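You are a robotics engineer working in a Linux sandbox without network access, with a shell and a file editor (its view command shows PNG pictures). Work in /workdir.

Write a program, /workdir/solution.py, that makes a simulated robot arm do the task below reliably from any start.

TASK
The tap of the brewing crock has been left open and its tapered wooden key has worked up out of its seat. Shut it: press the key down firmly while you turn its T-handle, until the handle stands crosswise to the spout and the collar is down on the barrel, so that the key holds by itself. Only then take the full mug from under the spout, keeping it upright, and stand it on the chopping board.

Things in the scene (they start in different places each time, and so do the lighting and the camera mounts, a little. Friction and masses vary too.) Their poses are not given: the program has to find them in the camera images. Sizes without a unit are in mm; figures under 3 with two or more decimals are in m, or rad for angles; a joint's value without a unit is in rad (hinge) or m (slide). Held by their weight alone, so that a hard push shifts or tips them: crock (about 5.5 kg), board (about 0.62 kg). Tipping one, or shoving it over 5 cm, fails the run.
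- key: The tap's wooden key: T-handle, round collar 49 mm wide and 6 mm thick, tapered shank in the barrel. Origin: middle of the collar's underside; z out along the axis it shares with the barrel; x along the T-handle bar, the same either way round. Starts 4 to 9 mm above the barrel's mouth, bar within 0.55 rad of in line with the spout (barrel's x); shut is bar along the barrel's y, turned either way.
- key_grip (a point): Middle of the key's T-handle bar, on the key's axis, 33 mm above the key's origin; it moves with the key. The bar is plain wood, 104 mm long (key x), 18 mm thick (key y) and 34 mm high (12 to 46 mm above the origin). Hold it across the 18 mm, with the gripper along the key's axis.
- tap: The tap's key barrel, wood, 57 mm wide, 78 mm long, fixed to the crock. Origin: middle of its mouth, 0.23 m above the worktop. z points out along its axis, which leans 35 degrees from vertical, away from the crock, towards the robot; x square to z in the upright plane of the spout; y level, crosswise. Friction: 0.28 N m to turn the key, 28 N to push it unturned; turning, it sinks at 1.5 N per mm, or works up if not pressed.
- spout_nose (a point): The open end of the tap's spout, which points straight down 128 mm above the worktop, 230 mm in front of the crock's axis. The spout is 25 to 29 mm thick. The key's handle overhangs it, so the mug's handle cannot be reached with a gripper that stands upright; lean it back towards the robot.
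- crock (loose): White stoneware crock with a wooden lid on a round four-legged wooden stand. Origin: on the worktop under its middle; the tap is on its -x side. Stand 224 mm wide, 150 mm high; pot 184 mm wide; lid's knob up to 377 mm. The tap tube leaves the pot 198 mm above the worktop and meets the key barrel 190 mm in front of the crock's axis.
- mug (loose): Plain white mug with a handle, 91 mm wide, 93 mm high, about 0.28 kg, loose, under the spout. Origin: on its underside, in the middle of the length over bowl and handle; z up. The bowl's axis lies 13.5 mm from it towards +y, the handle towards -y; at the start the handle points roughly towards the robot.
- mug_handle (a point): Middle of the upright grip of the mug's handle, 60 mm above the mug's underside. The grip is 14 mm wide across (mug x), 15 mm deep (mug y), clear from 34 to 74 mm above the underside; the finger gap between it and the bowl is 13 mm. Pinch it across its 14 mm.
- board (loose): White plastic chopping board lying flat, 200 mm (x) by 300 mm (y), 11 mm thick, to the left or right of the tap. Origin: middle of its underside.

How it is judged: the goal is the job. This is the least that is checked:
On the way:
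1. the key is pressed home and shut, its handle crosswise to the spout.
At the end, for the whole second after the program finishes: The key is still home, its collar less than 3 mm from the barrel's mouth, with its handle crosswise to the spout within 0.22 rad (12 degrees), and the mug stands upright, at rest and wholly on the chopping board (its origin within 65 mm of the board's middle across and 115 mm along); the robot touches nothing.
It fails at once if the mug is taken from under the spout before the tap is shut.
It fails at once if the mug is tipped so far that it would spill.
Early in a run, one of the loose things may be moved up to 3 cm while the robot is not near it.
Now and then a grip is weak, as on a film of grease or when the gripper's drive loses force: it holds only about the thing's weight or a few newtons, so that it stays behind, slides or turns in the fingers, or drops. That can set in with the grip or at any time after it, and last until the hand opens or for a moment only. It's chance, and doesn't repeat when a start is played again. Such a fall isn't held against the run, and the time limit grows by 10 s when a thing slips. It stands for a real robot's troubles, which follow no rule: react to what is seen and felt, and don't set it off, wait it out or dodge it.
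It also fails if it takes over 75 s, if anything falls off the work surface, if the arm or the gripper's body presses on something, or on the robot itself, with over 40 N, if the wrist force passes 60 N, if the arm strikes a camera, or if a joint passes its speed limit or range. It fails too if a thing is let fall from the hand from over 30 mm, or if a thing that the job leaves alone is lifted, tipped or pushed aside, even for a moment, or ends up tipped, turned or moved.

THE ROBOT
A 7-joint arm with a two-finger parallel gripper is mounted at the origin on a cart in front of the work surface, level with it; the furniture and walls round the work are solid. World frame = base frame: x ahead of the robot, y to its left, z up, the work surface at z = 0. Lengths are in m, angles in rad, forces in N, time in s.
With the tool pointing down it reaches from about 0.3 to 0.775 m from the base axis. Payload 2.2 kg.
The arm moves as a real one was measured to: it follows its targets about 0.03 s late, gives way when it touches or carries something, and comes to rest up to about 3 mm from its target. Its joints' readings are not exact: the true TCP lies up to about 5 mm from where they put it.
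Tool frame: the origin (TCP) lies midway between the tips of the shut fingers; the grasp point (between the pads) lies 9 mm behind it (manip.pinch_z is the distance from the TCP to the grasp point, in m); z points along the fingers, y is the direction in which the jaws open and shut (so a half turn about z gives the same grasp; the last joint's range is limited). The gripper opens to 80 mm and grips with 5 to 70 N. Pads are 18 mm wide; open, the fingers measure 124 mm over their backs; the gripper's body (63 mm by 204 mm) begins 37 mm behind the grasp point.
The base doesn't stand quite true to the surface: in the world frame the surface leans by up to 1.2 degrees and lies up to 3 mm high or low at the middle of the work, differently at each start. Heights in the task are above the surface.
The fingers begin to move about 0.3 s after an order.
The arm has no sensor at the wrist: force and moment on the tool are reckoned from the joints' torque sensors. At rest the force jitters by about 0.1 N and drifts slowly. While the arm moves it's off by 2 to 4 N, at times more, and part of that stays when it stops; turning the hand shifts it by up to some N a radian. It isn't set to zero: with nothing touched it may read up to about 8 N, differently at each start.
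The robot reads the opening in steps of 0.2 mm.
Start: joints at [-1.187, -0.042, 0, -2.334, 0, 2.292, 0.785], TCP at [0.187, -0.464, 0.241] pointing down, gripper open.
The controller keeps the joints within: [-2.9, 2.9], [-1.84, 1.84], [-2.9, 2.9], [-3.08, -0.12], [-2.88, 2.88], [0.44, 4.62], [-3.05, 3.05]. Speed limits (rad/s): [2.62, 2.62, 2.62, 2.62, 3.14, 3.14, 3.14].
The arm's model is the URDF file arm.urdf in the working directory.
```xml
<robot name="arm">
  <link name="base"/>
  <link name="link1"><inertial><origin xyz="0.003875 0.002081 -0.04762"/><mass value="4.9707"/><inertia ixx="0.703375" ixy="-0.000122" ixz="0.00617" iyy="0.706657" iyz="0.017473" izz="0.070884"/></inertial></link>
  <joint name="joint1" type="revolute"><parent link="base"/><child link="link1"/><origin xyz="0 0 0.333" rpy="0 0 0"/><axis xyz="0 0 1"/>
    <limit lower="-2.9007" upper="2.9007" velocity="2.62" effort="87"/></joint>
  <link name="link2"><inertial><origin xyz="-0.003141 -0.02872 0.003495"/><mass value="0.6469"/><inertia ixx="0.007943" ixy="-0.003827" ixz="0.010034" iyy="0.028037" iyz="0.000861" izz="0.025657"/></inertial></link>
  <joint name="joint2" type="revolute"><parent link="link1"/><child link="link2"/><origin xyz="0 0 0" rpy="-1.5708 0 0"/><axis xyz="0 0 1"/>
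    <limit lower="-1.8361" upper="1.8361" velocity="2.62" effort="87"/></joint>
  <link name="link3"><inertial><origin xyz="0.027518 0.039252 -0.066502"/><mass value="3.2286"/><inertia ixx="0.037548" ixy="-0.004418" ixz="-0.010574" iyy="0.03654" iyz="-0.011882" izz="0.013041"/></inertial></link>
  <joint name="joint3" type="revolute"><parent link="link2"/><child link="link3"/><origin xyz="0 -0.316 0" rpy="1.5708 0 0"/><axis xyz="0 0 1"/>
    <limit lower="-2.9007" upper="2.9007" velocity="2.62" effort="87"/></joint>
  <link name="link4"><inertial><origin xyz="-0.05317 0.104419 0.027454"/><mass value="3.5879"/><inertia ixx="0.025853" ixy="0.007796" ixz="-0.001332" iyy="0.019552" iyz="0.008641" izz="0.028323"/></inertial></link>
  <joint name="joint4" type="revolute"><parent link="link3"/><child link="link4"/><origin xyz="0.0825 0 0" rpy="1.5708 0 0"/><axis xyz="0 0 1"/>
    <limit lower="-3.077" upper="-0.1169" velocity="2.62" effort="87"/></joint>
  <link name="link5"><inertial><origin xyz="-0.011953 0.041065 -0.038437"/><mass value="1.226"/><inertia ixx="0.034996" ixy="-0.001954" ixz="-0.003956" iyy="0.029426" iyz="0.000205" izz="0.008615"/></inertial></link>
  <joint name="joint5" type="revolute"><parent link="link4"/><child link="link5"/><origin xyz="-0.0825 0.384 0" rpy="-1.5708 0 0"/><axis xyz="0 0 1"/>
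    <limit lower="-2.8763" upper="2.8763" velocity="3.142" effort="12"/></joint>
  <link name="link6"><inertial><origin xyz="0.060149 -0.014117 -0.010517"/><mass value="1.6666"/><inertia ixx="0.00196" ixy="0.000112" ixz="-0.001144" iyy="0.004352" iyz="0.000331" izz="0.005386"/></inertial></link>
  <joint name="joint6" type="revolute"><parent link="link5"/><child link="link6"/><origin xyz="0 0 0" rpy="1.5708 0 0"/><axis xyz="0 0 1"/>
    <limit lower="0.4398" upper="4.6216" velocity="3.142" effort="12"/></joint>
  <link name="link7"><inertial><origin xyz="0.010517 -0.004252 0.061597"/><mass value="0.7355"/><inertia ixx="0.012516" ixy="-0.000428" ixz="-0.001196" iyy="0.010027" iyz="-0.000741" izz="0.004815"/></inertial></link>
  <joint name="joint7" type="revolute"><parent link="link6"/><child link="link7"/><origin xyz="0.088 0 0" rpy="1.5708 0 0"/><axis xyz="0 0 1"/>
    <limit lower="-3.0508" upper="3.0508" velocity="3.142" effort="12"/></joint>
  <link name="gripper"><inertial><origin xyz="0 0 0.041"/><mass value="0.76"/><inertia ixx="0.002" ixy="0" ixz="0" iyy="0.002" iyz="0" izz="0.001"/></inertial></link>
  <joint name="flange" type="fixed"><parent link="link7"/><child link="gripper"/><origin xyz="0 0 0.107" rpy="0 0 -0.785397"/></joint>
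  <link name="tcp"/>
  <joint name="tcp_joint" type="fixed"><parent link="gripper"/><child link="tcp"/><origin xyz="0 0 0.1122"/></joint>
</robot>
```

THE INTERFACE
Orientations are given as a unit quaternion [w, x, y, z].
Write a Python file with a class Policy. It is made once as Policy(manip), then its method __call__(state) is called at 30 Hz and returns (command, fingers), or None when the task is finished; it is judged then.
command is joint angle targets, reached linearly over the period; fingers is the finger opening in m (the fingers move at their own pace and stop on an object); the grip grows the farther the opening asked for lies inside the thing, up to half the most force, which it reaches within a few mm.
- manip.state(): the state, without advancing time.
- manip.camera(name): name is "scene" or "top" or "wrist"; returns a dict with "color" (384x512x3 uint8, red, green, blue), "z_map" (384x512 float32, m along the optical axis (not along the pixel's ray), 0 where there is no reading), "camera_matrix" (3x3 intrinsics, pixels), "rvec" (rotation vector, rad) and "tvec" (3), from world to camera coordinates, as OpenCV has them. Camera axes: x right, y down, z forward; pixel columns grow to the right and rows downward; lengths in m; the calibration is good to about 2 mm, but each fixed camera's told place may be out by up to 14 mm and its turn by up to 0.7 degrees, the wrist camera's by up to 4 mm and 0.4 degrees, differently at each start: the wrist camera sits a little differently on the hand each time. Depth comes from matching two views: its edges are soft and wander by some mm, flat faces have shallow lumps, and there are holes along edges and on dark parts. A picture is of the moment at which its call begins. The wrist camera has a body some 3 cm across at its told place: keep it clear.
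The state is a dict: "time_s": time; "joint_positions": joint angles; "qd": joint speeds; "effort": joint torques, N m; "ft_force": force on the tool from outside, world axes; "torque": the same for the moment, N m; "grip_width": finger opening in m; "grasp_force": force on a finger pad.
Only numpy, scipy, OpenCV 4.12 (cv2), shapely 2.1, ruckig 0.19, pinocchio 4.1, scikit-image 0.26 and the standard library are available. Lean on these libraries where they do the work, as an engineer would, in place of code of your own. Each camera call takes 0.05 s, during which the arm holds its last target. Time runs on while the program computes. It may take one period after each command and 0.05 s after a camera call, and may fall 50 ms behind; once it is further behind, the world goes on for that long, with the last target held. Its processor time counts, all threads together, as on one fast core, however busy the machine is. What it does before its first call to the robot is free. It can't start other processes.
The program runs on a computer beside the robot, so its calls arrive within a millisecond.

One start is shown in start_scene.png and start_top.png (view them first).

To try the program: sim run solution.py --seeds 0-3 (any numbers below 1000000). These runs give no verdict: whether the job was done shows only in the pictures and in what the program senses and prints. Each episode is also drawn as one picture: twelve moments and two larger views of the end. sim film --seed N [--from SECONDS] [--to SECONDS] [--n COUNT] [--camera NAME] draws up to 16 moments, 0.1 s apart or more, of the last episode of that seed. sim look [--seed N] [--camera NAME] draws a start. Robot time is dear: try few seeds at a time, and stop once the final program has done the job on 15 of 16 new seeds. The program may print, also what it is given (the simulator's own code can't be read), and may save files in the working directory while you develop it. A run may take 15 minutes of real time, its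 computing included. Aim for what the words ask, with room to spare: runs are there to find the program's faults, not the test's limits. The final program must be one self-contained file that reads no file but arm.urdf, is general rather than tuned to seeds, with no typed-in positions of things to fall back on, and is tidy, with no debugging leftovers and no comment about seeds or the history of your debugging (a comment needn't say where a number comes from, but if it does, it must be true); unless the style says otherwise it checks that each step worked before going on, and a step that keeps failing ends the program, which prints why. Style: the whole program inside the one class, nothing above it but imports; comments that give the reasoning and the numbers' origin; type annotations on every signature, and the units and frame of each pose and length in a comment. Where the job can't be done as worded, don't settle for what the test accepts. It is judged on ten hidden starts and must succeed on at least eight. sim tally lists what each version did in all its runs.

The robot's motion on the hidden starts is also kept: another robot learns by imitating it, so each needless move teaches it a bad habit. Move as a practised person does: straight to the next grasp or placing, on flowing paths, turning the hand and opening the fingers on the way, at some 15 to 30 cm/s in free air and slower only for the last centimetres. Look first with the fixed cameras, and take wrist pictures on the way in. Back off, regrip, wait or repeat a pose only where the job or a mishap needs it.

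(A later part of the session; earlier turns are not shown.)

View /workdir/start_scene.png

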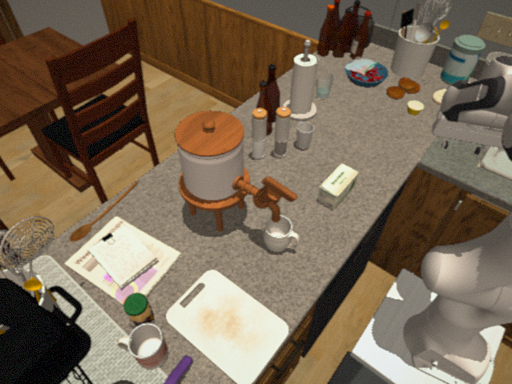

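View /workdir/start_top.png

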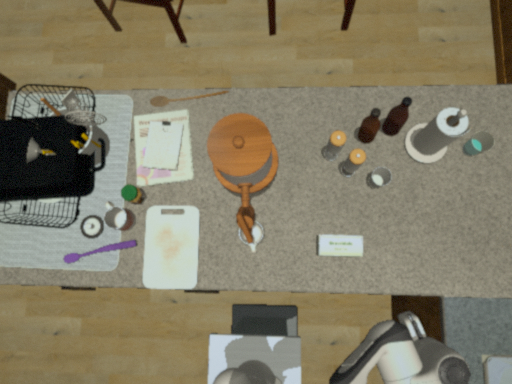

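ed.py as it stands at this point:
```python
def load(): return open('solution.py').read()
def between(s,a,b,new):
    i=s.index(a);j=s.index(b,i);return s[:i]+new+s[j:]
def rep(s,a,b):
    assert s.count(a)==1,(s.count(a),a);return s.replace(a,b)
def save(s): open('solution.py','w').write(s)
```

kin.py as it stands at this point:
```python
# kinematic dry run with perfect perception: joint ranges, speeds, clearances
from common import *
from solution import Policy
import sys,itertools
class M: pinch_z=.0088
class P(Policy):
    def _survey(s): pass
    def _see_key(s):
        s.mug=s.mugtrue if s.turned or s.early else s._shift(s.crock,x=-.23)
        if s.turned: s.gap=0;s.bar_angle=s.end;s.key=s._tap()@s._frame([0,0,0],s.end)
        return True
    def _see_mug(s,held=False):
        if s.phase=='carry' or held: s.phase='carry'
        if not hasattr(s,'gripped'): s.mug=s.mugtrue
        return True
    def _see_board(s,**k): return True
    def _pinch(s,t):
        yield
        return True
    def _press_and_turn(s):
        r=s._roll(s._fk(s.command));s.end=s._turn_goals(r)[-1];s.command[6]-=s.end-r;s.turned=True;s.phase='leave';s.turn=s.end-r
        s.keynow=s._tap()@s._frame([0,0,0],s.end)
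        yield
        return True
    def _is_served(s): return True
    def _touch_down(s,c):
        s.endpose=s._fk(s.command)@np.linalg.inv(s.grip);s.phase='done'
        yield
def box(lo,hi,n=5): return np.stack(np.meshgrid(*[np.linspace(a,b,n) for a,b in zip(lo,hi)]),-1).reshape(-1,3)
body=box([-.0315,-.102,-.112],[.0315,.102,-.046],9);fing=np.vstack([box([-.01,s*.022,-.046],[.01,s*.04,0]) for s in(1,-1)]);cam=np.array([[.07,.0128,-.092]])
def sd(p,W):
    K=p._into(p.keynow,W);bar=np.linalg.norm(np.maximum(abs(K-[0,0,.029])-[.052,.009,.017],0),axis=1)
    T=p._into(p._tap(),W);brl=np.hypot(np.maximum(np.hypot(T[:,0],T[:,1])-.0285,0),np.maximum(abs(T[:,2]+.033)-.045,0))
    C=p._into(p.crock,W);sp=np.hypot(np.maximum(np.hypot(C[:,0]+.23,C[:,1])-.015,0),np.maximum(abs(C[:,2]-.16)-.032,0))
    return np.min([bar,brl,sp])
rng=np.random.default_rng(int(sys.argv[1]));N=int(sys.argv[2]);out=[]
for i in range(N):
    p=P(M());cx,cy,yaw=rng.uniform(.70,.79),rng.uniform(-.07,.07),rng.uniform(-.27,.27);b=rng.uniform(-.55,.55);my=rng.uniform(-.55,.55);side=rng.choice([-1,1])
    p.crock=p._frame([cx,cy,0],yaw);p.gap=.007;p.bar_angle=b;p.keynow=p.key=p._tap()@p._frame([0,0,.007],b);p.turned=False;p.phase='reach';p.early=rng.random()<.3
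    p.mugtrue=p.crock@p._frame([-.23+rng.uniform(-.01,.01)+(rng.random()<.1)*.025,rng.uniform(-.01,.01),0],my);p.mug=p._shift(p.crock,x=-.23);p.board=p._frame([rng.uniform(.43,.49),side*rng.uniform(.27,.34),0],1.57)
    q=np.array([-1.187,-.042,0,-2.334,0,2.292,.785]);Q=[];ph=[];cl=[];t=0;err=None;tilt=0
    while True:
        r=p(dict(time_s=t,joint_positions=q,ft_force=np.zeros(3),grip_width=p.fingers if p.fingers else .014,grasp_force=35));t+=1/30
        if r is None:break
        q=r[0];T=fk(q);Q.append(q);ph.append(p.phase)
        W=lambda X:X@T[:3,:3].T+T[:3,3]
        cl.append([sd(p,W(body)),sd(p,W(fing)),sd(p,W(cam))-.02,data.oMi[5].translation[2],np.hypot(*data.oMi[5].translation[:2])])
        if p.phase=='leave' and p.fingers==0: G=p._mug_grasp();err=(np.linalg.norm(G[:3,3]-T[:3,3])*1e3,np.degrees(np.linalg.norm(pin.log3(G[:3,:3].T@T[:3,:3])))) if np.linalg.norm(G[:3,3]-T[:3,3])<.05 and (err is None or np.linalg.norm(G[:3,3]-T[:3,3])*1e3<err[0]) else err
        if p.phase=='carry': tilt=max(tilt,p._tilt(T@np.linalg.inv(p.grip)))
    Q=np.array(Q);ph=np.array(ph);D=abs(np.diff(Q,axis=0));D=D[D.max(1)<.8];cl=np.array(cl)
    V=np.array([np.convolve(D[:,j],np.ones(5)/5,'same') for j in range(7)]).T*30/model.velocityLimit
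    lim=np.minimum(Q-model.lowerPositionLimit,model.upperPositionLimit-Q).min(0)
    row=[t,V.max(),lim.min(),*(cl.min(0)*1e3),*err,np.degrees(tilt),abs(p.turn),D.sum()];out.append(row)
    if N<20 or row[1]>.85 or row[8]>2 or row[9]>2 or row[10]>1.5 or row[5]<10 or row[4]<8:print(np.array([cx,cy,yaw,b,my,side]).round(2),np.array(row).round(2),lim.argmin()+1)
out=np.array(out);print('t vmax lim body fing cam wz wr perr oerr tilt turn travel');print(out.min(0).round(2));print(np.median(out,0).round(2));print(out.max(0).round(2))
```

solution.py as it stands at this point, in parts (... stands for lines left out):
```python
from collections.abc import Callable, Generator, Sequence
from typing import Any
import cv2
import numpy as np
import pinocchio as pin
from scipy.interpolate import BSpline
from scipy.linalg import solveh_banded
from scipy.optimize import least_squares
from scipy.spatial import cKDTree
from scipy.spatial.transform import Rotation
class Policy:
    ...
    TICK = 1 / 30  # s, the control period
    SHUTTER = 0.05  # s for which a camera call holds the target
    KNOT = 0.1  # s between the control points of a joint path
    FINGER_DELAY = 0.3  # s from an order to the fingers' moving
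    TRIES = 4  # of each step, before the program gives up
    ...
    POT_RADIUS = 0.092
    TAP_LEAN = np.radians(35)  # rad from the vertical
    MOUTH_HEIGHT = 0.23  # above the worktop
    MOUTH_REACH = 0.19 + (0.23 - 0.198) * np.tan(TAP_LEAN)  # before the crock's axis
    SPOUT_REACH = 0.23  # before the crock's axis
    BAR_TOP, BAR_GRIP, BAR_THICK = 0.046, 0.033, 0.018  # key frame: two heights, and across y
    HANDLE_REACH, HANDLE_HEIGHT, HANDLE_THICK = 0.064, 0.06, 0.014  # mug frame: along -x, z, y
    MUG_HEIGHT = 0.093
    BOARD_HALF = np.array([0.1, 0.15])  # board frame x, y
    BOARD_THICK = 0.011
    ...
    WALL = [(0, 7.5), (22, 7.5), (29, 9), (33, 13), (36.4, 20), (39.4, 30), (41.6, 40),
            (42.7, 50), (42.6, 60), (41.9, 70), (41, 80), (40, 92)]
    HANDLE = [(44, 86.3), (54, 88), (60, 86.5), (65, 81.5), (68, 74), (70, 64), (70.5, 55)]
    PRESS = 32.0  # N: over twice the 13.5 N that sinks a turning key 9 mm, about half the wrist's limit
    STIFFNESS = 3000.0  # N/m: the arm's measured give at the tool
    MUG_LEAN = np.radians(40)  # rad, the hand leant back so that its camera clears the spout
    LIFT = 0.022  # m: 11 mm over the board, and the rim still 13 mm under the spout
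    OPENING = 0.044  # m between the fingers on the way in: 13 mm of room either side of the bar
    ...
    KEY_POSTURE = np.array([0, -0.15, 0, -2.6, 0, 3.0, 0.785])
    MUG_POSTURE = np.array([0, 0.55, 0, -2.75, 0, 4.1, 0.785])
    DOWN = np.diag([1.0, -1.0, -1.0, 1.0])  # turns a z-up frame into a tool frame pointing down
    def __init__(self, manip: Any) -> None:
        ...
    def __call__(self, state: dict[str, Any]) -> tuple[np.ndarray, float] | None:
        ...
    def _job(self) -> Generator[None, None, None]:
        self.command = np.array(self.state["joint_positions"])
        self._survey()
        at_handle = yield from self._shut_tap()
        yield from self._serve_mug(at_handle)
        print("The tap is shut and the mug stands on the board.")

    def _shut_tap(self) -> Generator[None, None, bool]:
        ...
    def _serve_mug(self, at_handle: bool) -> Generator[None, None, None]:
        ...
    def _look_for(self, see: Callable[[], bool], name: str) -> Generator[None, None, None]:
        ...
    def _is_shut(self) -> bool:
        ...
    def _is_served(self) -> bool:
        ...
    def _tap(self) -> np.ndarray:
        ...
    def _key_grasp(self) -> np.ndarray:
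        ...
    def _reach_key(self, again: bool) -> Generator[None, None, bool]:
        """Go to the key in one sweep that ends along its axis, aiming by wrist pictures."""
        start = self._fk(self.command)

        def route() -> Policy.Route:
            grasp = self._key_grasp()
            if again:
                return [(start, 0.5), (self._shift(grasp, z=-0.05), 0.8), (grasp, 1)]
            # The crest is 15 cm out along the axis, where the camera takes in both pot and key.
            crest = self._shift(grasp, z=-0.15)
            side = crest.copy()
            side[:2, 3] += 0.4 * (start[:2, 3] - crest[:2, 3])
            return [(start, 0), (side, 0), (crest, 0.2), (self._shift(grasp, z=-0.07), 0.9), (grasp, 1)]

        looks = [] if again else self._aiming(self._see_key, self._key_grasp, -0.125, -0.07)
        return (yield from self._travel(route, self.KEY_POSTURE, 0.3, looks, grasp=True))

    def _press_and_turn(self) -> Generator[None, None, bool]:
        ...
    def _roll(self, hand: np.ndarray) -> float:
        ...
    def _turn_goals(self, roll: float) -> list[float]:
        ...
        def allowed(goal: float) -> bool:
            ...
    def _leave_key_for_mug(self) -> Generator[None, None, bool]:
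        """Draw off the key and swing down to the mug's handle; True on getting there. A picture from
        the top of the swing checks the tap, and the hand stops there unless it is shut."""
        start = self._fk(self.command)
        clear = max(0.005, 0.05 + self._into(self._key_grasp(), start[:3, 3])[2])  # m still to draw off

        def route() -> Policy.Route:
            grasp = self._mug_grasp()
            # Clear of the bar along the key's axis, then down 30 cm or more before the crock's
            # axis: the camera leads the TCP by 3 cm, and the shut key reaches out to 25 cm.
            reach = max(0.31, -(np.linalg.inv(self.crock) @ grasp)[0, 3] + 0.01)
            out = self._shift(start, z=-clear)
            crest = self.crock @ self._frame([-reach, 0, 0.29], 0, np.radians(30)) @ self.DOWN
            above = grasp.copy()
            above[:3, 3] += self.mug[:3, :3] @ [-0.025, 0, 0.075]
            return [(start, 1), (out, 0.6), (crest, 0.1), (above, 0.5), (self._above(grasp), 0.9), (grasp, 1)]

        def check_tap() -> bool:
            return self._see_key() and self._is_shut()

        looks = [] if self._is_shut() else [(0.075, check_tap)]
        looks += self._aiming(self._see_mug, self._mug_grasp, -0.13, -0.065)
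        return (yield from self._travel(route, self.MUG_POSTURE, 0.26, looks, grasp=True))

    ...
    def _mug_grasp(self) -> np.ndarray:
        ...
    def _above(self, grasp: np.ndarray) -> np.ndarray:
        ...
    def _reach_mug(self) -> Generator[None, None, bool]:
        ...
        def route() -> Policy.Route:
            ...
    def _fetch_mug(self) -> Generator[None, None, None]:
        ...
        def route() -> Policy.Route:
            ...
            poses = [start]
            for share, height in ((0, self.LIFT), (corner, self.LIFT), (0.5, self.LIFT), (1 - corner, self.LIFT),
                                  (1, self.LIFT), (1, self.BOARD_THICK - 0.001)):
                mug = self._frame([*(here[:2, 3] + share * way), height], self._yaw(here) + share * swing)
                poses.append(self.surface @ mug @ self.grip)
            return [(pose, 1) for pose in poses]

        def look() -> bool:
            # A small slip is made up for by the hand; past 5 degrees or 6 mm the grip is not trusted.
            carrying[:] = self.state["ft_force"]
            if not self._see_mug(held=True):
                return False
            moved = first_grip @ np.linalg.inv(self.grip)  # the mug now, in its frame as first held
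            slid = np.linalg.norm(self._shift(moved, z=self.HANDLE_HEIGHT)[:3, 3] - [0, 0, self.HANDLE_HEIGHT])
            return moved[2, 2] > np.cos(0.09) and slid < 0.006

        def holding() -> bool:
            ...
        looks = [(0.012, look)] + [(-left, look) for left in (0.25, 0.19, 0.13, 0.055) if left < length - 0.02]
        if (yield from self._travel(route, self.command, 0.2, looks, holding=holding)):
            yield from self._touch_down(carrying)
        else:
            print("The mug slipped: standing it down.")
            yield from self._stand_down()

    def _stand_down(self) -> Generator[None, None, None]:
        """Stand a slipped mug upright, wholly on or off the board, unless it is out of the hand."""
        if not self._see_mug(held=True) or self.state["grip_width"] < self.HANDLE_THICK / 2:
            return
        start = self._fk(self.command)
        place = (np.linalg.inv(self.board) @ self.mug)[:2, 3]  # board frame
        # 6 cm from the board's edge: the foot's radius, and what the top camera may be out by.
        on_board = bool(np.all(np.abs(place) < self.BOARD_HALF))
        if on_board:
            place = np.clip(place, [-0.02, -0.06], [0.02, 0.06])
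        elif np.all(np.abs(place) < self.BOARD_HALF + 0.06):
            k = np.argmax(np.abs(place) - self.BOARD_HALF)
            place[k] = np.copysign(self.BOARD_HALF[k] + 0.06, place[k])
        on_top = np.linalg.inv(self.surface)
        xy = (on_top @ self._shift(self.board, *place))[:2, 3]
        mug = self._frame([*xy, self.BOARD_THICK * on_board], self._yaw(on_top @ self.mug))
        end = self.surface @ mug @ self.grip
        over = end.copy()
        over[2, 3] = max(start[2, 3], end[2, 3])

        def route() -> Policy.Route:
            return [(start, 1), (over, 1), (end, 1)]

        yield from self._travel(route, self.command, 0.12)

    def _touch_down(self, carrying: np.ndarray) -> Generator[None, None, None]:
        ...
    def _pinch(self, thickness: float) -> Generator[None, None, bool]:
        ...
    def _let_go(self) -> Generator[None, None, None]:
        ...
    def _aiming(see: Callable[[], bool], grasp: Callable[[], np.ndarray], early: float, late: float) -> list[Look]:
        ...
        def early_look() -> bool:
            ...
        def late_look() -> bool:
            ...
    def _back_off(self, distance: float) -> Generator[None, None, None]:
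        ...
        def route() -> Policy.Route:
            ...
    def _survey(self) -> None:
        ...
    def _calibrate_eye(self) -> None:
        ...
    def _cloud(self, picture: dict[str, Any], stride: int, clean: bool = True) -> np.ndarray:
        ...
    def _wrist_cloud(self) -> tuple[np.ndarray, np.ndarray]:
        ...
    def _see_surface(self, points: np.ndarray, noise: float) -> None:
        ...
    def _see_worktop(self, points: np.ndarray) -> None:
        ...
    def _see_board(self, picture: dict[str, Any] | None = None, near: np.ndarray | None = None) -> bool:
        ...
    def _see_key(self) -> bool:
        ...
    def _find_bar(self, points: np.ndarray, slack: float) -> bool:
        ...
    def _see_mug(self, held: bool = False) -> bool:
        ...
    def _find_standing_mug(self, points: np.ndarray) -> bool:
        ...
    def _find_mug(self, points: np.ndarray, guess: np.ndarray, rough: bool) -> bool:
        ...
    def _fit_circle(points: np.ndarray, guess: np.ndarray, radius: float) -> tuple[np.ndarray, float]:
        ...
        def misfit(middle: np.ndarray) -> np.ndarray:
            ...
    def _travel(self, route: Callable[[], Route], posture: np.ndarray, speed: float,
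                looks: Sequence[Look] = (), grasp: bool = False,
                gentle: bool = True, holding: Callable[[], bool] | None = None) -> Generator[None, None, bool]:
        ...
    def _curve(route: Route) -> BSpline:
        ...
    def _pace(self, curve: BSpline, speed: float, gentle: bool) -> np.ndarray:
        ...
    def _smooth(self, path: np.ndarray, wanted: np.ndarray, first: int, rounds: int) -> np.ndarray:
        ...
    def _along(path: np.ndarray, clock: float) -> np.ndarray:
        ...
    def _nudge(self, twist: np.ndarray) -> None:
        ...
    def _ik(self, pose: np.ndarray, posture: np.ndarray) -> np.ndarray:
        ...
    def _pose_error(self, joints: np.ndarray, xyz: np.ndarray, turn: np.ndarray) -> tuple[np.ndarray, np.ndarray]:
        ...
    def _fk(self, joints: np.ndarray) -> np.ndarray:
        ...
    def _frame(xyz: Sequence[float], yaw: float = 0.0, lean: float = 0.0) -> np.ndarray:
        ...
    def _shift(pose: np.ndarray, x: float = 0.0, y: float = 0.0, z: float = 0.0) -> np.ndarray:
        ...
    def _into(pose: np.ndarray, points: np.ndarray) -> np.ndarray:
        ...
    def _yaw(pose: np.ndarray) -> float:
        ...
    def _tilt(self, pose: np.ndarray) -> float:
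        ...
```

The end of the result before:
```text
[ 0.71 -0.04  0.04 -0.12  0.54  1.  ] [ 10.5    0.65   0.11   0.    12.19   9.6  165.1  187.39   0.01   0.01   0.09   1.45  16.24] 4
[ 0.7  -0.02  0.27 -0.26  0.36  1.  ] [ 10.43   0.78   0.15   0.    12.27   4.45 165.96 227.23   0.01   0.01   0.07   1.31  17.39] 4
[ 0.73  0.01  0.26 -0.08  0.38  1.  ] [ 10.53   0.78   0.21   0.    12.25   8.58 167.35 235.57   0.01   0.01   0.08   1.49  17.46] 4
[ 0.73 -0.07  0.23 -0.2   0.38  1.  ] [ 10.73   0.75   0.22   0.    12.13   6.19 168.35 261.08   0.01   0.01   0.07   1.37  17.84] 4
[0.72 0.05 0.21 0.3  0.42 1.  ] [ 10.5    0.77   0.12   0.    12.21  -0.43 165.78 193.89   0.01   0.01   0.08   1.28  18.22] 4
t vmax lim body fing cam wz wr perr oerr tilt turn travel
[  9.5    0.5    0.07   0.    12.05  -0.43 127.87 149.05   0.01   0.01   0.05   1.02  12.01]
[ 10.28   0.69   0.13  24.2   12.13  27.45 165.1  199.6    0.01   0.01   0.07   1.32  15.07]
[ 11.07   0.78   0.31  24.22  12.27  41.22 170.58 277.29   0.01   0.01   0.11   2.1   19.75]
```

```bash
cd /workdir; python - <<'E'
s=open('kin.py').read()
s=s.replace("or row[4]<8:print(","or row[4]<8 or row[3]<15 or row[7]<165:print(").replace("lim.argmin()+1)","lim.argmin()+1,k:=cl[:,0].argmin(),ph[k],(p._into(p.crock,fk(Q[k])[:3,3])).round(3),'roll %.2f'%p._roll(fk(Q[k])),Q[k].round(2),ph[cl[:,4].argmin()],cl[cl[:,4].argmin(),3].round(2))")
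open('kin.py','w').write(s)
E
OMP_NUM_THREADS=1 python kin.py 0 200 | grep -v "The tap is shut"
```

```text
[ 0.78 -0.07  0.12 -0.36  0.4   1.  ] [ 10.73   0.69   0.29   5.57  12.08  25.67 168.22 264.97   0.01   0.01   0.1    1.21  16.76] 4 226 carry [-0.297  0.088  0.075] roll 0.40 [-0.22  0.55 -0.22 -2.5  -1.21  3.9   0.99] reach 0.53
[ 0.72 -0.06 -0.05 -0.33 -0.45 -1.  ] [  9.77   0.71   0.07   0.    12.09  30.46 164.81 195.28   0.01   0.01   0.08   1.24  14.35] 4 215 carry [-0.276 -0.062  0.075] roll -0.40 [-0.06  0.48  0.06 -2.76  0.55  3.93  0.82] reach 0.52
[ 0.79 -0.02  0.03  0.1   0.38  1.  ] [ 10.6    0.75   0.26   0.67  12.11  12.32 127.87 232.9    0.01   0.01   0.06   1.47  15.44] 4 230 carry [-0.284  0.096  0.076] roll 0.35 [-0.18  0.63  0.04 -2.58 -0.66  4.06  0.71] reach 0.52
[ 0.7  -0.02 -0.23  0.17 -0.25 -1.  ] [ 10.4    0.76   0.09   0.    12.07  19.66 165.17 160.03   0.01   0.01   0.09   1.4   16.43] 4 226 carry [-0.265 -0.072  0.075] roll -0.28 [-0.12  0.53  0.41 -2.73  0.91  4.04  0.69] reach 0.51
[ 0.77  0.06 -0.2  -0.47 -0.47 -1.  ] [ 11.03   0.69   0.19   0.    12.13  24.42 170.58 189.87   0.01   0.01   0.08   2.04  19.75] 4 234 carry [-0.274 -0.058  0.075] roll -0.40 [ 0.23  0.64  0.31 -2.29  1.48  3.97  0.39] reach 0.51
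[ 0.76 -0.01  0.    0.32 -0.45 -1.  ] [ 10.6    0.54   0.24   6.38  12.09  26.7  165.33 210.61   0.01   0.01   0.09   1.25  14.45] 4 233 carry [-0.305 -0.084  0.075] roll -0.46 [-0.11  0.5   0.2  -2.68  0.73  3.92  0.7 ] reach 0.52
[ 0.71 -0.04  0.04 -0.12  0.54  1.  ] [ 10.5    0.65   0.11   0.    12.19   9.6  165.1  187.39   0.01   0.01   0.09   1.45  16.24] 4 223 carry [-0.277  0.052  0.075] roll 0.48 [-0.05  0.53 -0.36 -2.66 -1.11  4.01  0.89] reach 0.52
[ 0.7  -0.04  0.24 -0.37  0.39  1.  ] [ 10.6    0.76   0.13   0.    12.16  10.48 166.09 231.95   0.01   0.01   0.07   1.2   17.53] 4 216 carry [-0.264  0.062  0.075] roll 0.35 [-0.06  0.61 -0.5  -2.53 -1.31  4.08  0.99] reach 0.53
[ 0.7  -0.02  0.27 -0.26  0.36  1.  ] [ 10.43   0.78   0.15   0.    12.27   4.45 165.96 227.23   0.01   0.01   0.07   1.31  17.39] 4 215 carry [-0.259  0.05   0.075] roll 0.32 [-0.06  0.6  -0.49 -2.52 -1.3   4.07  1.  ] reach 0.53
[ 0.76  0.04 -0.21  0.14 -0.09 -1.  ] [ 10.87   0.67   0.18  13.04  12.14  25.83 166.62 187.02   0.01   0.01   0.08   1.43  17.05] 4 235 carry [-0.278 -0.103  0.075] roll -0.19 [-0.06  0.53  0.35 -2.65  0.83  3.97  0.61] reach 0.51
[ 0.73 -0.04  0.11  0.22 -0.33 -1.  ] [  9.87   0.78   0.07  14.52  12.17  29.38 166.16 211.84   0.01   0.01   0.07   1.36  15.86] 4 224 carry [-0.306 -0.087  0.075] roll -0.40 [ 0.04  0.5  -0.36 -2.8  -0.05  3.96  1.04] reach 0.52
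[ 0.73  0.01  0.26 -0.08  0.38  1.  ] [ 10.53   0.78   0.21   0.    12.25   8.58 167.35 235.57   0.01   0.01   0.08   1.49  17.46] 4 224 carry [-0.271  0.061  0.075] roll 0.35 [ 0.01  0.59 -0.43 -2.51 -1.24  4.02  1.03] reach 0.53
[ 0.73  0.    0.05  0.24 -0.39 -1.  ] [ 10.1    0.61   0.11   1.72  12.17  26.93 164.65 191.66   0.01   0.01   0.08   1.33  14.83] 4 225 carry [-0.296 -0.089  0.075] roll -0.43 [-0.12  0.47  0.09 -2.79  0.46  3.96  0.81] reach 0.52
[ 0.74 -0.05  0.09  0.27 -0.37 -1.  ] [  9.77   0.77   0.12   1.15  12.2   21.17 166.21 222.67   0.01   0.01   0.07   1.3   15.63] 4 227 carry [-0.294 -0.093  0.075] roll -0.41 [ 0.03  0.51 -0.34 -2.73 -0.02  3.89  1.04] reach 0.52
[ 0.72 -0.04  0.13  0.03 -0.04  1.  ] [ 10.47   0.77   0.07  13.97  12.16  21.22 165.67 209.14   0.01   0.01   0.07   1.54  16.39] 4 226 carry [-0.268  0.11   0.075] roll 0.12 [ 0.29  0.5  -0.35 -2.82 -0.41  4.04  0.93] reach 0.52
[0.75 0.06 0.12 0.45 0.49 1.  ] [ 10.33   0.76   0.17   0.    12.23  24.42 165.37 194.25   0.01   0.01   0.08   1.12  16.35] 4 234 carry [-0.294  0.081  0.075] roll 0.44 [ 0.23  0.52 -0.3  -2.67 -0.83  3.96  0.91] reach 0.52
[ 0.79 -0.01 -0.17  0.31 -0.25 -1.  ] [ 10.47   0.62   0.24   4.32  12.11  19.65 151.62 213.84   0.01   0.01   0.08   1.26  15.8 ] 4 232 carry [-0.279 -0.096  0.076] roll -0.28 [ 0.05  0.57  0.12 -2.57  0.76  3.95  0.71] reach 0.51
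[ 0.74  0.01 -0.11 -0.05 -0.5  -1.  ] [ 10.3    0.74   0.16   0.    12.12  20.45 161.7  185.76   0.01   0.01   0.09   1.62  16.88] 4 224 carry [-0.27  -0.057  0.075] roll -0.42 [ 0.1   0.56  0.25 -2.55  1.11  3.95  0.62] reach 0.51
[ 0.76  0.04 -0.09  0.39 -0.55 -1.  ] [ 10.87   0.71   0.18   0.    12.14  24.31 167.32 189.06   0.01   0.01   0.09   1.18  17.96] 4 233 carry [-0.28  -0.056  0.075] roll -0.47 [ 0.19  0.57  0.24 -2.45  1.29  3.91  0.53] reach 0.51
[0.72 0.05 0.21 0.05 0.23 1.  ] [ 10.03   0.77   0.07   0.    12.15  16.04 165.24 193.35   0.01   0.01   0.08   1.52  16.69] 4 224 carry [-0.273  0.095  0.075] roll 0.27 [ 0.31  0.51 -0.37 -2.77 -0.66  4.03  0.9 ] reach 0.52
[ 0.75 -0.01  0.08 -0.54 -0.37 -1.  ] [  9.87   0.57   0.14  10.91  12.15  27.21 164.67 217.16   0.01   0.01   0.07   1.04  13.02] 4 223 carry [-0.304 -0.088  0.075] roll -0.41 [-0.18  0.48  0.06 -2.75  0.33  3.93  0.79] reach 0.52
[ 0.71  0.05 -0.08  0.08  0.    1.  ] [ 10.03   0.68   0.07  24.22  12.05  24.02 164.86 156.53   0.01   0.01   0.07   1.5   14.78] 4 110 reach [-0.23  -0.     0.256] roll 0.08 [-0.41 -0.28  0.58 -2.78 -0.08  3.14  1.07] reach 0.51
[0.72 0.05 0.1  0.48 0.14 1.  ] [ 10.37   0.7    0.07   0.28  12.1   17.94 164.89 175.9    0.01   0.01   0.07   1.09  14.68] 4 231 carry [-0.272  0.103  0.075] roll 0.25 [ 0.35  0.48 -0.2  -2.8  -0.31  3.99  0.86] reach 0.51
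[ 0.77  0.02 -0.08  0.07 -0.53 -1.  ] [ 10.43   0.7    0.22   2.19  12.13  36.41 166.19 201.91   0.01   0.01   0.11   1.5   16.79] 4 231 carry [-0.301 -0.083  0.075] roll -0.47 [ 0.12  0.53  0.19 -2.57  1.09  3.9   0.65] reach 0.51
[ 0.71  0.04 -0.26 -0.29  0.41 -1.  ] [ 10.87   0.69   0.1   24.2   12.16  25.01 165.76 158.09   0.01   0.01   0.07   1.86  16.86] 4 113 reach [-0.23  -0.     0.256] roll -0.29 [-0.18 -0.22  0.34 -2.65 -0.88  2.92  2.32] reach 0.52
[ 0.77 -0.04 -0.24  0.11 -0.39 -1.  ] [ 10.43   0.65   0.23   3.22  12.13  32.01 167.28 208.06   0.01   0.01   0.11   1.46  17.22] 4 233 carry [-0.292 -0.093  0.075] roll -0.37 [-0.01  0.54  0.26 -2.56  1.08  3.92  0.61] reach 0.51
[ 0.74 -0.05  0.17 -0.17  0.21  1.  ] [ 10.63   0.76   0.18   0.    12.14  10.36 128.68 241.92   0.01   0.01   0.06   1.4   16.43] 4 220 carry [-0.256  0.088  0.076] roll 0.22 [-0.07  0.66 -0.3  -2.6  -0.87  4.22  0.85] reach 0.53
[ 0.78  0.04 -0.1   0.45 -0.38 -1.  ] [ 11.07   0.72   0.2    0.    12.12  18.41 128.74 199.86   0.01   0.01   0.06   1.12  17.11] 4 237 carry [-0.272 -0.086  0.076] roll -0.33 [ 0.2   0.66  0.12 -2.49  0.93  4.08  0.73] reach 0.51
[ 0.7   0.05 -0.09  0.13  0.48 -1.  ] [ 10.57   0.69   0.07  24.22  12.08  25.34 164.76 149.13   0.01   0.01   0.07   1.44  16.6 ] 4 110 reach [-0.23  -0.     0.256] roll 0.13 [-0.41 -0.32  0.6  -2.81 -0.07  3.13  1.04] reach 0.51
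[ 0.71 -0.06 -0.11  0.16 -0.25 -1.  ] [ 10.     0.69   0.07   0.    12.09  31.01 164.66 182.57   0.01   0.01   0.07   1.41  13.64] 4 222 carry [-0.276 -0.088  0.075] roll -0.30 [-0.24  0.47  0.16 -2.8   0.42  3.99  0.76] reach 0.51
[ 0.71 -0.02  0.03  0.52  0.31  1.  ] [ 10.37   0.76   0.07   0.    12.14  23.56 165.32 180.29   0.01   0.01   0.09   1.05  16.36] 4 228 carry [-0.282  0.091  0.075] roll 0.36 [ 0.34  0.53 -0.47 -2.8  -0.69  4.09  0.93] reach 0.51
[ 0.76  0.   -0.04 -0.16 -0.51 -1.  ] [ 10.33   0.77   0.2    0.    12.21  37.19 165.65 201.64   0.01   0.01   0.09   1.41  16.31] 4 230 carry [-0.294 -0.078  0.075] roll -0.45 [-0.11  0.53  0.32 -2.62  0.93  3.95  0.62] reach 0.52
[ 0.73 -0.07  0.23 -0.2   0.38  1.  ] [ 10.73   0.75   0.22   0.    12.13   6.19 168.35 261.08   0.01   0.01   0.07   1.37  17.84] 4 217 carry [-0.263  0.057  0.075] roll 0.34 [-0.15  0.64 -0.45 -2.39 -1.4   4.05  1.1 ] reach 0.54
[ 0.71 -0.05 -0.07 -0.29 -0.55 -1.  ] [  9.9    0.74   0.07   0.    12.17  20.89 153.96 184.94   0.01   0.01   0.07   1.28  14.79] 4 217 carry [-0.267 -0.057  0.076] roll -0.45 [-0.17  0.55  0.3  -2.68  0.82  4.06  0.71] reach 0.52
[ 0.75  0.03 -0.19 -0.2  -0.49 -1.  ] [ 10.67   0.73   0.18   0.    12.15  24.   167.77 182.95   0.01   0.01   0.08   1.77  18.6 ] 4 230 carry [-0.278 -0.06   0.075] roll -0.42 [ 0.11  0.6   0.36 -2.45  1.33  3.99  0.52] reach 0.51
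[ 0.72 -0.02  0.09  0.45  0.34  1.  ] [ 10.23   0.76   0.08   0.    12.12  13.32 165.26 194.11   0.01   0.01   0.08   1.12  16.79] 4 225 carry [-0.276  0.085  0.075] roll 0.36 [ 0.17  0.52 -0.39 -2.74 -0.81  4.03  0.9 ] reach 0.52
[ 0.76 -0.04 -0.06 -0.19 -0.28 -1.  ] [  9.97   0.58   0.15  12.49  12.07  33.76 164.65 213.79   0.01   0.01   0.07   1.38  13.04] 4 225 carry [-0.295 -0.098  0.075] roll -0.33 [-0.14  0.48  0.04 -2.73  0.37  3.91  0.8 ] reach 0.52
[ 0.73  0.07 -0.24  0.37 -0.37  1.  ] [ 10.17   0.75   0.13  24.2   12.16  37.65 167.69 161.6    0.01   0.01   0.06   1.2   17.96] 4 119 reach [-0.23  -0.     0.256] roll 0.37 [ 0.01 -0.15  0.2  -2.56 -0.96  2.86  1.75] reach 0.51
[ 0.72  0.06 -0.27  0.53 -0.39  1.  ] [ 10.37   0.78   0.12  24.2   12.26  25.62 168.23 160.69   0.01   0.01   0.07   1.04  18.4 ] 4 119 reach [-0.23  -0.     0.256] roll 0.53 [-0.   -0.16  0.2  -2.57 -0.96  2.86  1.6 ] reach 0.51
[ 0.72  0.05 -0.02  0.29  0.45  1.  ] [ 10.03   0.71   0.07   0.    12.06  16.4  165.1  163.96   0.01   0.01   0.08   1.28  15.86] 4 229 carry [-0.289  0.078  0.075] roll 0.44 [ 0.05  0.47  0.09 -2.79 -0.34  3.93  0.67] reach 0.51
[ 0.73 -0.   -0.05 -0.26 -0.47 -1.  ] [ 10.4    0.75   0.08   0.    12.07  26.52 164.89 180.96   0.01   0.01   0.09   1.31  15.86] 4 225 carry [-0.28  -0.071  0.075] roll -0.44 [-0.06  0.5   0.27 -2.7   0.87  3.97  0.71] reach 0.52
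[ 0.71 -0.05 -0.14  0.4   0.29  1.  ] [ 10.4    0.67   0.07   3.13  12.08  17.43 165.07 177.12   0.01   0.01   0.07   1.17  15.18] 4 228 carry [-0.289  0.093  0.075] roll 0.36 [-0.05  0.47  0.14 -2.82 -0.15  3.97  0.65] reach 0.51
[ 0.76 -0.05 -0.21 -0.36 -0.1  -1.  ] [ 10.     0.56   0.22  14.2   12.15  28.37 165.27 208.9    0.01   0.01   0.07   1.93  14.5 ] 4 223 carry [-0.278 -0.106  0.075] roll -0.19 [-0.22  0.5   0.22 -2.7   0.5   3.92  0.68] reach 0.51
[0.72 0.05 0.21 0.3  0.42 1.  ] [ 10.5    0.77   0.12   0.    12.21  -0.43 165.78 193.89   0.01   0.01   0.08   1.28  18.22] 4 229 carry [-0.261  0.041  0.075] roll 0.37 [ 0.13  0.56 -0.43 -2.59 -1.08  4.01  0.99] reach 0.52
[ 0.71 -0.05  0.19 -0.06  0.07  1.  ] [ 10.3    0.71   0.12   7.46  12.17  23.26 165.42 225.44   0.01   0.01   0.08   1.51  15.84] 4 221 carry [-0.27   0.102  0.075] roll 0.18 [ 0.12  0.52 -0.4  -2.78 -0.74  4.05  0.89] reach 0.53
[ 0.74 -0.02  0.24  0.16  0.1   1.  ] [ 10.73   0.78   0.16   2.08  12.15  22.11 166.28 242.32   0.01   0.01   0.08   1.41  18.69] 4 235 carry [-0.265  0.11   0.075] roll 0.20 [ 0.17  0.54 -0.42 -2.68 -0.82  4.01  0.97] reach 0.53
[ 0.71  0.01 -0.27  0.25 -0.14  1.  ] [ 10.23   0.75   0.13  24.2   12.21  14.71 128.14 159.02   0.01   0.01   0.05   1.32  16.72] 4 113 reach [-0.23  -0.     0.256] roll 0.25 [-0.23 -0.24  0.33 -2.67 -0.85  2.96  1.72] reach 0.51
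[ 0.73 -0.06  0.15  0.08 -0.46 -1.  ] [  9.97   0.78   0.12   1.57  12.18  23.05 132.67 233.31   0.01   0.01   0.05   1.49  15.69] 4 226 carry [-0.297 -0.085  0.076] roll -0.43 [-0.02  0.63 -0.3  -2.71  0.07  4.15  1.04] reach 0.53
[ 0.73 -0.02  0.06  0.03  0.5   1.  ] [ 10.3    0.75   0.1    0.    12.13  10.32 165.44 201.84   0.01   0.01   0.09   1.54  17.35] 4 223 carry [-0.279  0.063  0.075] roll 0.45 [-0.03  0.53 -0.31 -2.63 -1.04  3.97  0.91] reach 0.52
[ 0.72 -0.02 -0.13 -0.44 -0.35 -1.  ] [ 10.47   0.76   0.12   0.    12.12  20.77 165.41 180.71   0.01   0.01   0.08   1.13  16.35] 4 225 carry [-0.269 -0.061  0.075] roll -0.34 [-0.18  0.53  0.39 -2.68  0.86  4.    0.63] reach 0.52
[ 0.73 -0.04  0.12 -0.35 -0.38 -1.  ] [  9.5    0.62   0.08   8.05  12.17  37.03 165.64 217.82   0.01   0.01   0.07   1.22  13.99] 4 218 carry [-0.301 -0.089  0.075] roll -0.41 [-0.04  0.49 -0.28 -2.76 -0.02  3.92  0.99] leave 0.24
[ 0.71  0.06 -0.12 -0.46  0.14 -1.  ] [ 10.7    0.77   0.07  24.21  12.08  34.24 166.34 152.85   0.01   0.01   0.08   1.11  17.01] 4 110 reach [-0.23  -0.     0.256] roll -0.46 [-0.5  -0.32  0.72 -2.78 -0.1   3.11  1.72] reach 0.52
[ 0.73 -0.05  0.12  0.43  0.34  1.  ] [ 11.03   0.77   0.15   0.    12.27  12.58 166.07 220.98   0.01   0.01   0.08   1.14  19.19] 4 234 carry [-0.278  0.082  0.075] roll 0.35 [ 0.06  0.55 -0.43 -2.65 -1.    4.03  0.95] reach 0.52
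[ 0.74 -0.03  0.21 -0.49  0.16  1.  ] [ 10.4    0.68   0.2    3.51  12.13  21.79 166.21 247.04   0.01   0.01   0.08   1.08  15.9 ] 4 220 carry [-0.275  0.104  0.075] roll 0.25 [ 0.07  0.53 -0.37 -2.67 -0.89  3.99  0.94] reach 0.54
[ 0.7   0.07 -0.26  0.03 -0.08 -1.  ] [ 10.97   0.78   0.11   0.    12.17  22.08 166.26 149.05   0.01   0.01   0.08   1.54  18.62] 4 237 carry [-0.26  -0.1    0.075] roll -0.17 [-0.06  0.56  0.52 -2.7   0.98  4.09  0.63] reach 0.52
[ 0.71 -0.06 -0.05  0.18  0.35  1.  ] [ 10.2    0.75   0.07   0.    12.11  22.26 164.83 182.54   0.01   0.01   0.08   1.39  15.13] 4 223 carry [-0.288  0.09   0.075] roll 0.39 [ 0.17  0.49 -0.32 -2.81 -0.63  4.04  0.85] reach 0.51
[ 0.72  0.02  0.17 -0.23 -0.01  1.  ] [ 10.2    0.67   0.07  13.89  12.11  26.73 164.9  196.78   0.01   0.01   0.07   1.34  14.57] 4 223 carry [-0.269  0.113  0.075] roll 0.14 [ 0.28  0.47 -0.2  -2.83 -0.29  4.01  0.85] reach 0.52
[ 0.7   0.06 -0.02  0.22  0.11 -1.  ] [ 10.47   0.71   0.07  24.22  12.08  26.3  165.88 152.58   0.01   0.01   0.07   1.35  15.31] 4 110 reach [-0.23  -0.     0.256] roll 0.22 [-0.28 -0.29  0.45 -2.81 -0.01  3.15  0.79] reach 0.51
[ 0.72  0.02 -0.24  0.08  0.3  -1.  ] [ 10.87   0.66   0.1   24.2   12.16  30.56 166.05 163.4    0.01   0.01   0.07   1.49  16.3 ] 4 113 reach [-0.23  -0.     0.256] roll 0.08 [-0.17 -0.2   0.27 -2.64 -0.9   2.96  1.9 ] reach 0.51
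t vmax lim body fing cam wz wr perr oerr tilt turn travel
[  9.5    0.5    0.07   0.    12.05  -0.43 127.87 149.05   0.01   0.01   0.05   1.02  12.01]
[ 10.28   0.69   0.13  24.2   12.13  27.45 165.1  199.6    0.01   0.01   0.07   1.32  15.07]
[ 11.07   0.78   0.31  24.22  12.27  41.22 170.58 277.29   0.01   0.01   0.11   2.1   19.75]
```

```bash
cd /workdir; cat > e2.py <<'E'
from ed import *
s=load()
s=between(s,"        start = self._fk(self.command)\n        carrying","        def look() -> bool:\n            # A small slip",'''        start, mug = self._fk(self.command), self.mug
        carrying = np.zeros(3)  # N, world: the force reading with the mug hanging in the hand

        def route() -> Policy.Route:
            return self._carry_route(start, mug, bow)

        # Going straight, a slanted hand would sweep the end of its wide body into the spout, so the
        # way bows out towards the robot by as little as keeps 25 mm clear.
        for bow in np.arange(0, 0.1, 0.01):
            room = self._spout_room(route())
            if room.min() > min(0.025, room[0] - 0.004):
                break
        length = np.linalg.norm((self.board - mug)[:2, 3])

''')
s=rep(s,"    def _stand_down(",'''    def _carry_route(self, start: np.ndarray, mug: np.ndarray, bow: float) -> Route:
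        """Route from the tool's world pose start, holding the mug at its world pose, to the middle of
        the board; it bows away from the crock by about bow, m."""
        on_top = np.linalg.inv(self.surface)
        here, there = on_top @ mug, on_top @ self.board  # surface frame
        # The mug ends turned most of the way into line with the arm, which spares the wrist.
        swing = 0.7 * (np.arctan2(there[1, 3], there[0, 3]) - self._yaw(here))
        # The mug's origin, which is to be in the board's middle, is 13.5 mm towards the handle.
        way = self._shift(self._frame(there[:3, 3], self._yaw(here) + swing), x=0.0135)[:2, 3] - here[:2, 3]
        back = -bow * (on_top @ self.crock)[:2, 0]
        corner = min(0.3, 0.035 / np.linalg.norm(way))  # share of the way that rounds off each end

        # Low all the way, so that a mug that slips meets the worktop before it can spill. The end
        # is 1 mm into the board, which the arm's give turns into 3 N at most.
        route = [(start, 1.0)]
        for share, bowed, height in ((0, 0, self.LIFT), (corner, 0.5, self.LIFT), (0.4, 1, self.LIFT),
                                     (1 - corner, 0.2, self.LIFT), (1, 0, self.LIFT),
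                                     (1, 0, self.BOARD_THICK - 0.001)):
            xy = here[:2, 3] + share * way + bowed * back
            route.append((self.surface @ self._frame([*xy, height], self._yaw(here) + share * swing) @ self.grip, 1.0))
        return route

    def _spout_room(self, route: Route) -> np.ndarray:
        """Level distance, m, between the hand and the spout at points along a route."""
        # Tool frame: the leading edge of the gripper's body, and the front of the camera.
        front = np.array([(0.0315, y, -0.046) for y in np.linspace(-0.102, 0.102, 15)] + [(0.082, 0.013, -0.082)])
        rows = self._curve(route)(np.linspace(0, 1, 60))
        points = front @ Rotation.from_quat(rows[:, 3:7]).as_matrix().transpose(0, 2, 1) + rows[:, None, :3]
        spout = self._shift(self.crock, x=-self.SPOUT_REACH, z=0.16)
        return np.linalg.norm(self._into(spout, points)[..., :2], axis=2).min(axis=1) - 0.0145

    def _stand_down(''')
save(s)
s=open('kin.py').read()
s=s.replace("np.hypot(*data.oMi[5].translation[:2])])","np.hypot(*data.oMi[5].translation[:2])+(data.oMi[5].translation[2]>.42)])").replace("row[5]<10","row[5]<12").replace("row[7]<165","row[7]<170")
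s=s.replace("    def _is_served","    def _carry_route(s,a,b,bow):\n        s.bow=bow;return super()._carry_route(a,b,bow)\n    def _is_served").replace("D.sum()]","D.sum(),p.bow]")
open('kin.py','w').write(s)
E
python e2.py; OMP_NUM_THREADS=1 python kin.py 0 300 | grep -v "The tap is shut"
```

```text
t vmax lim body fing cam wz wr perr oerr tilt turn travel
[  9.5    0.5    0.07  22.86  12.05  13.53 127.87 196.4    0.01   0.01   0.05   1.02  12.45   0.  ]
[ 10.3    0.68   0.14  24.2   12.13  28.46 165.07 238.86   0.01   0.01   0.07   1.34  15.37   0.  ]
[ 11.47   0.78   0.32  24.23  12.32  41.22 173.04 299.04   0.01   0.01   0.13   2.1   21.78   0.07]
```

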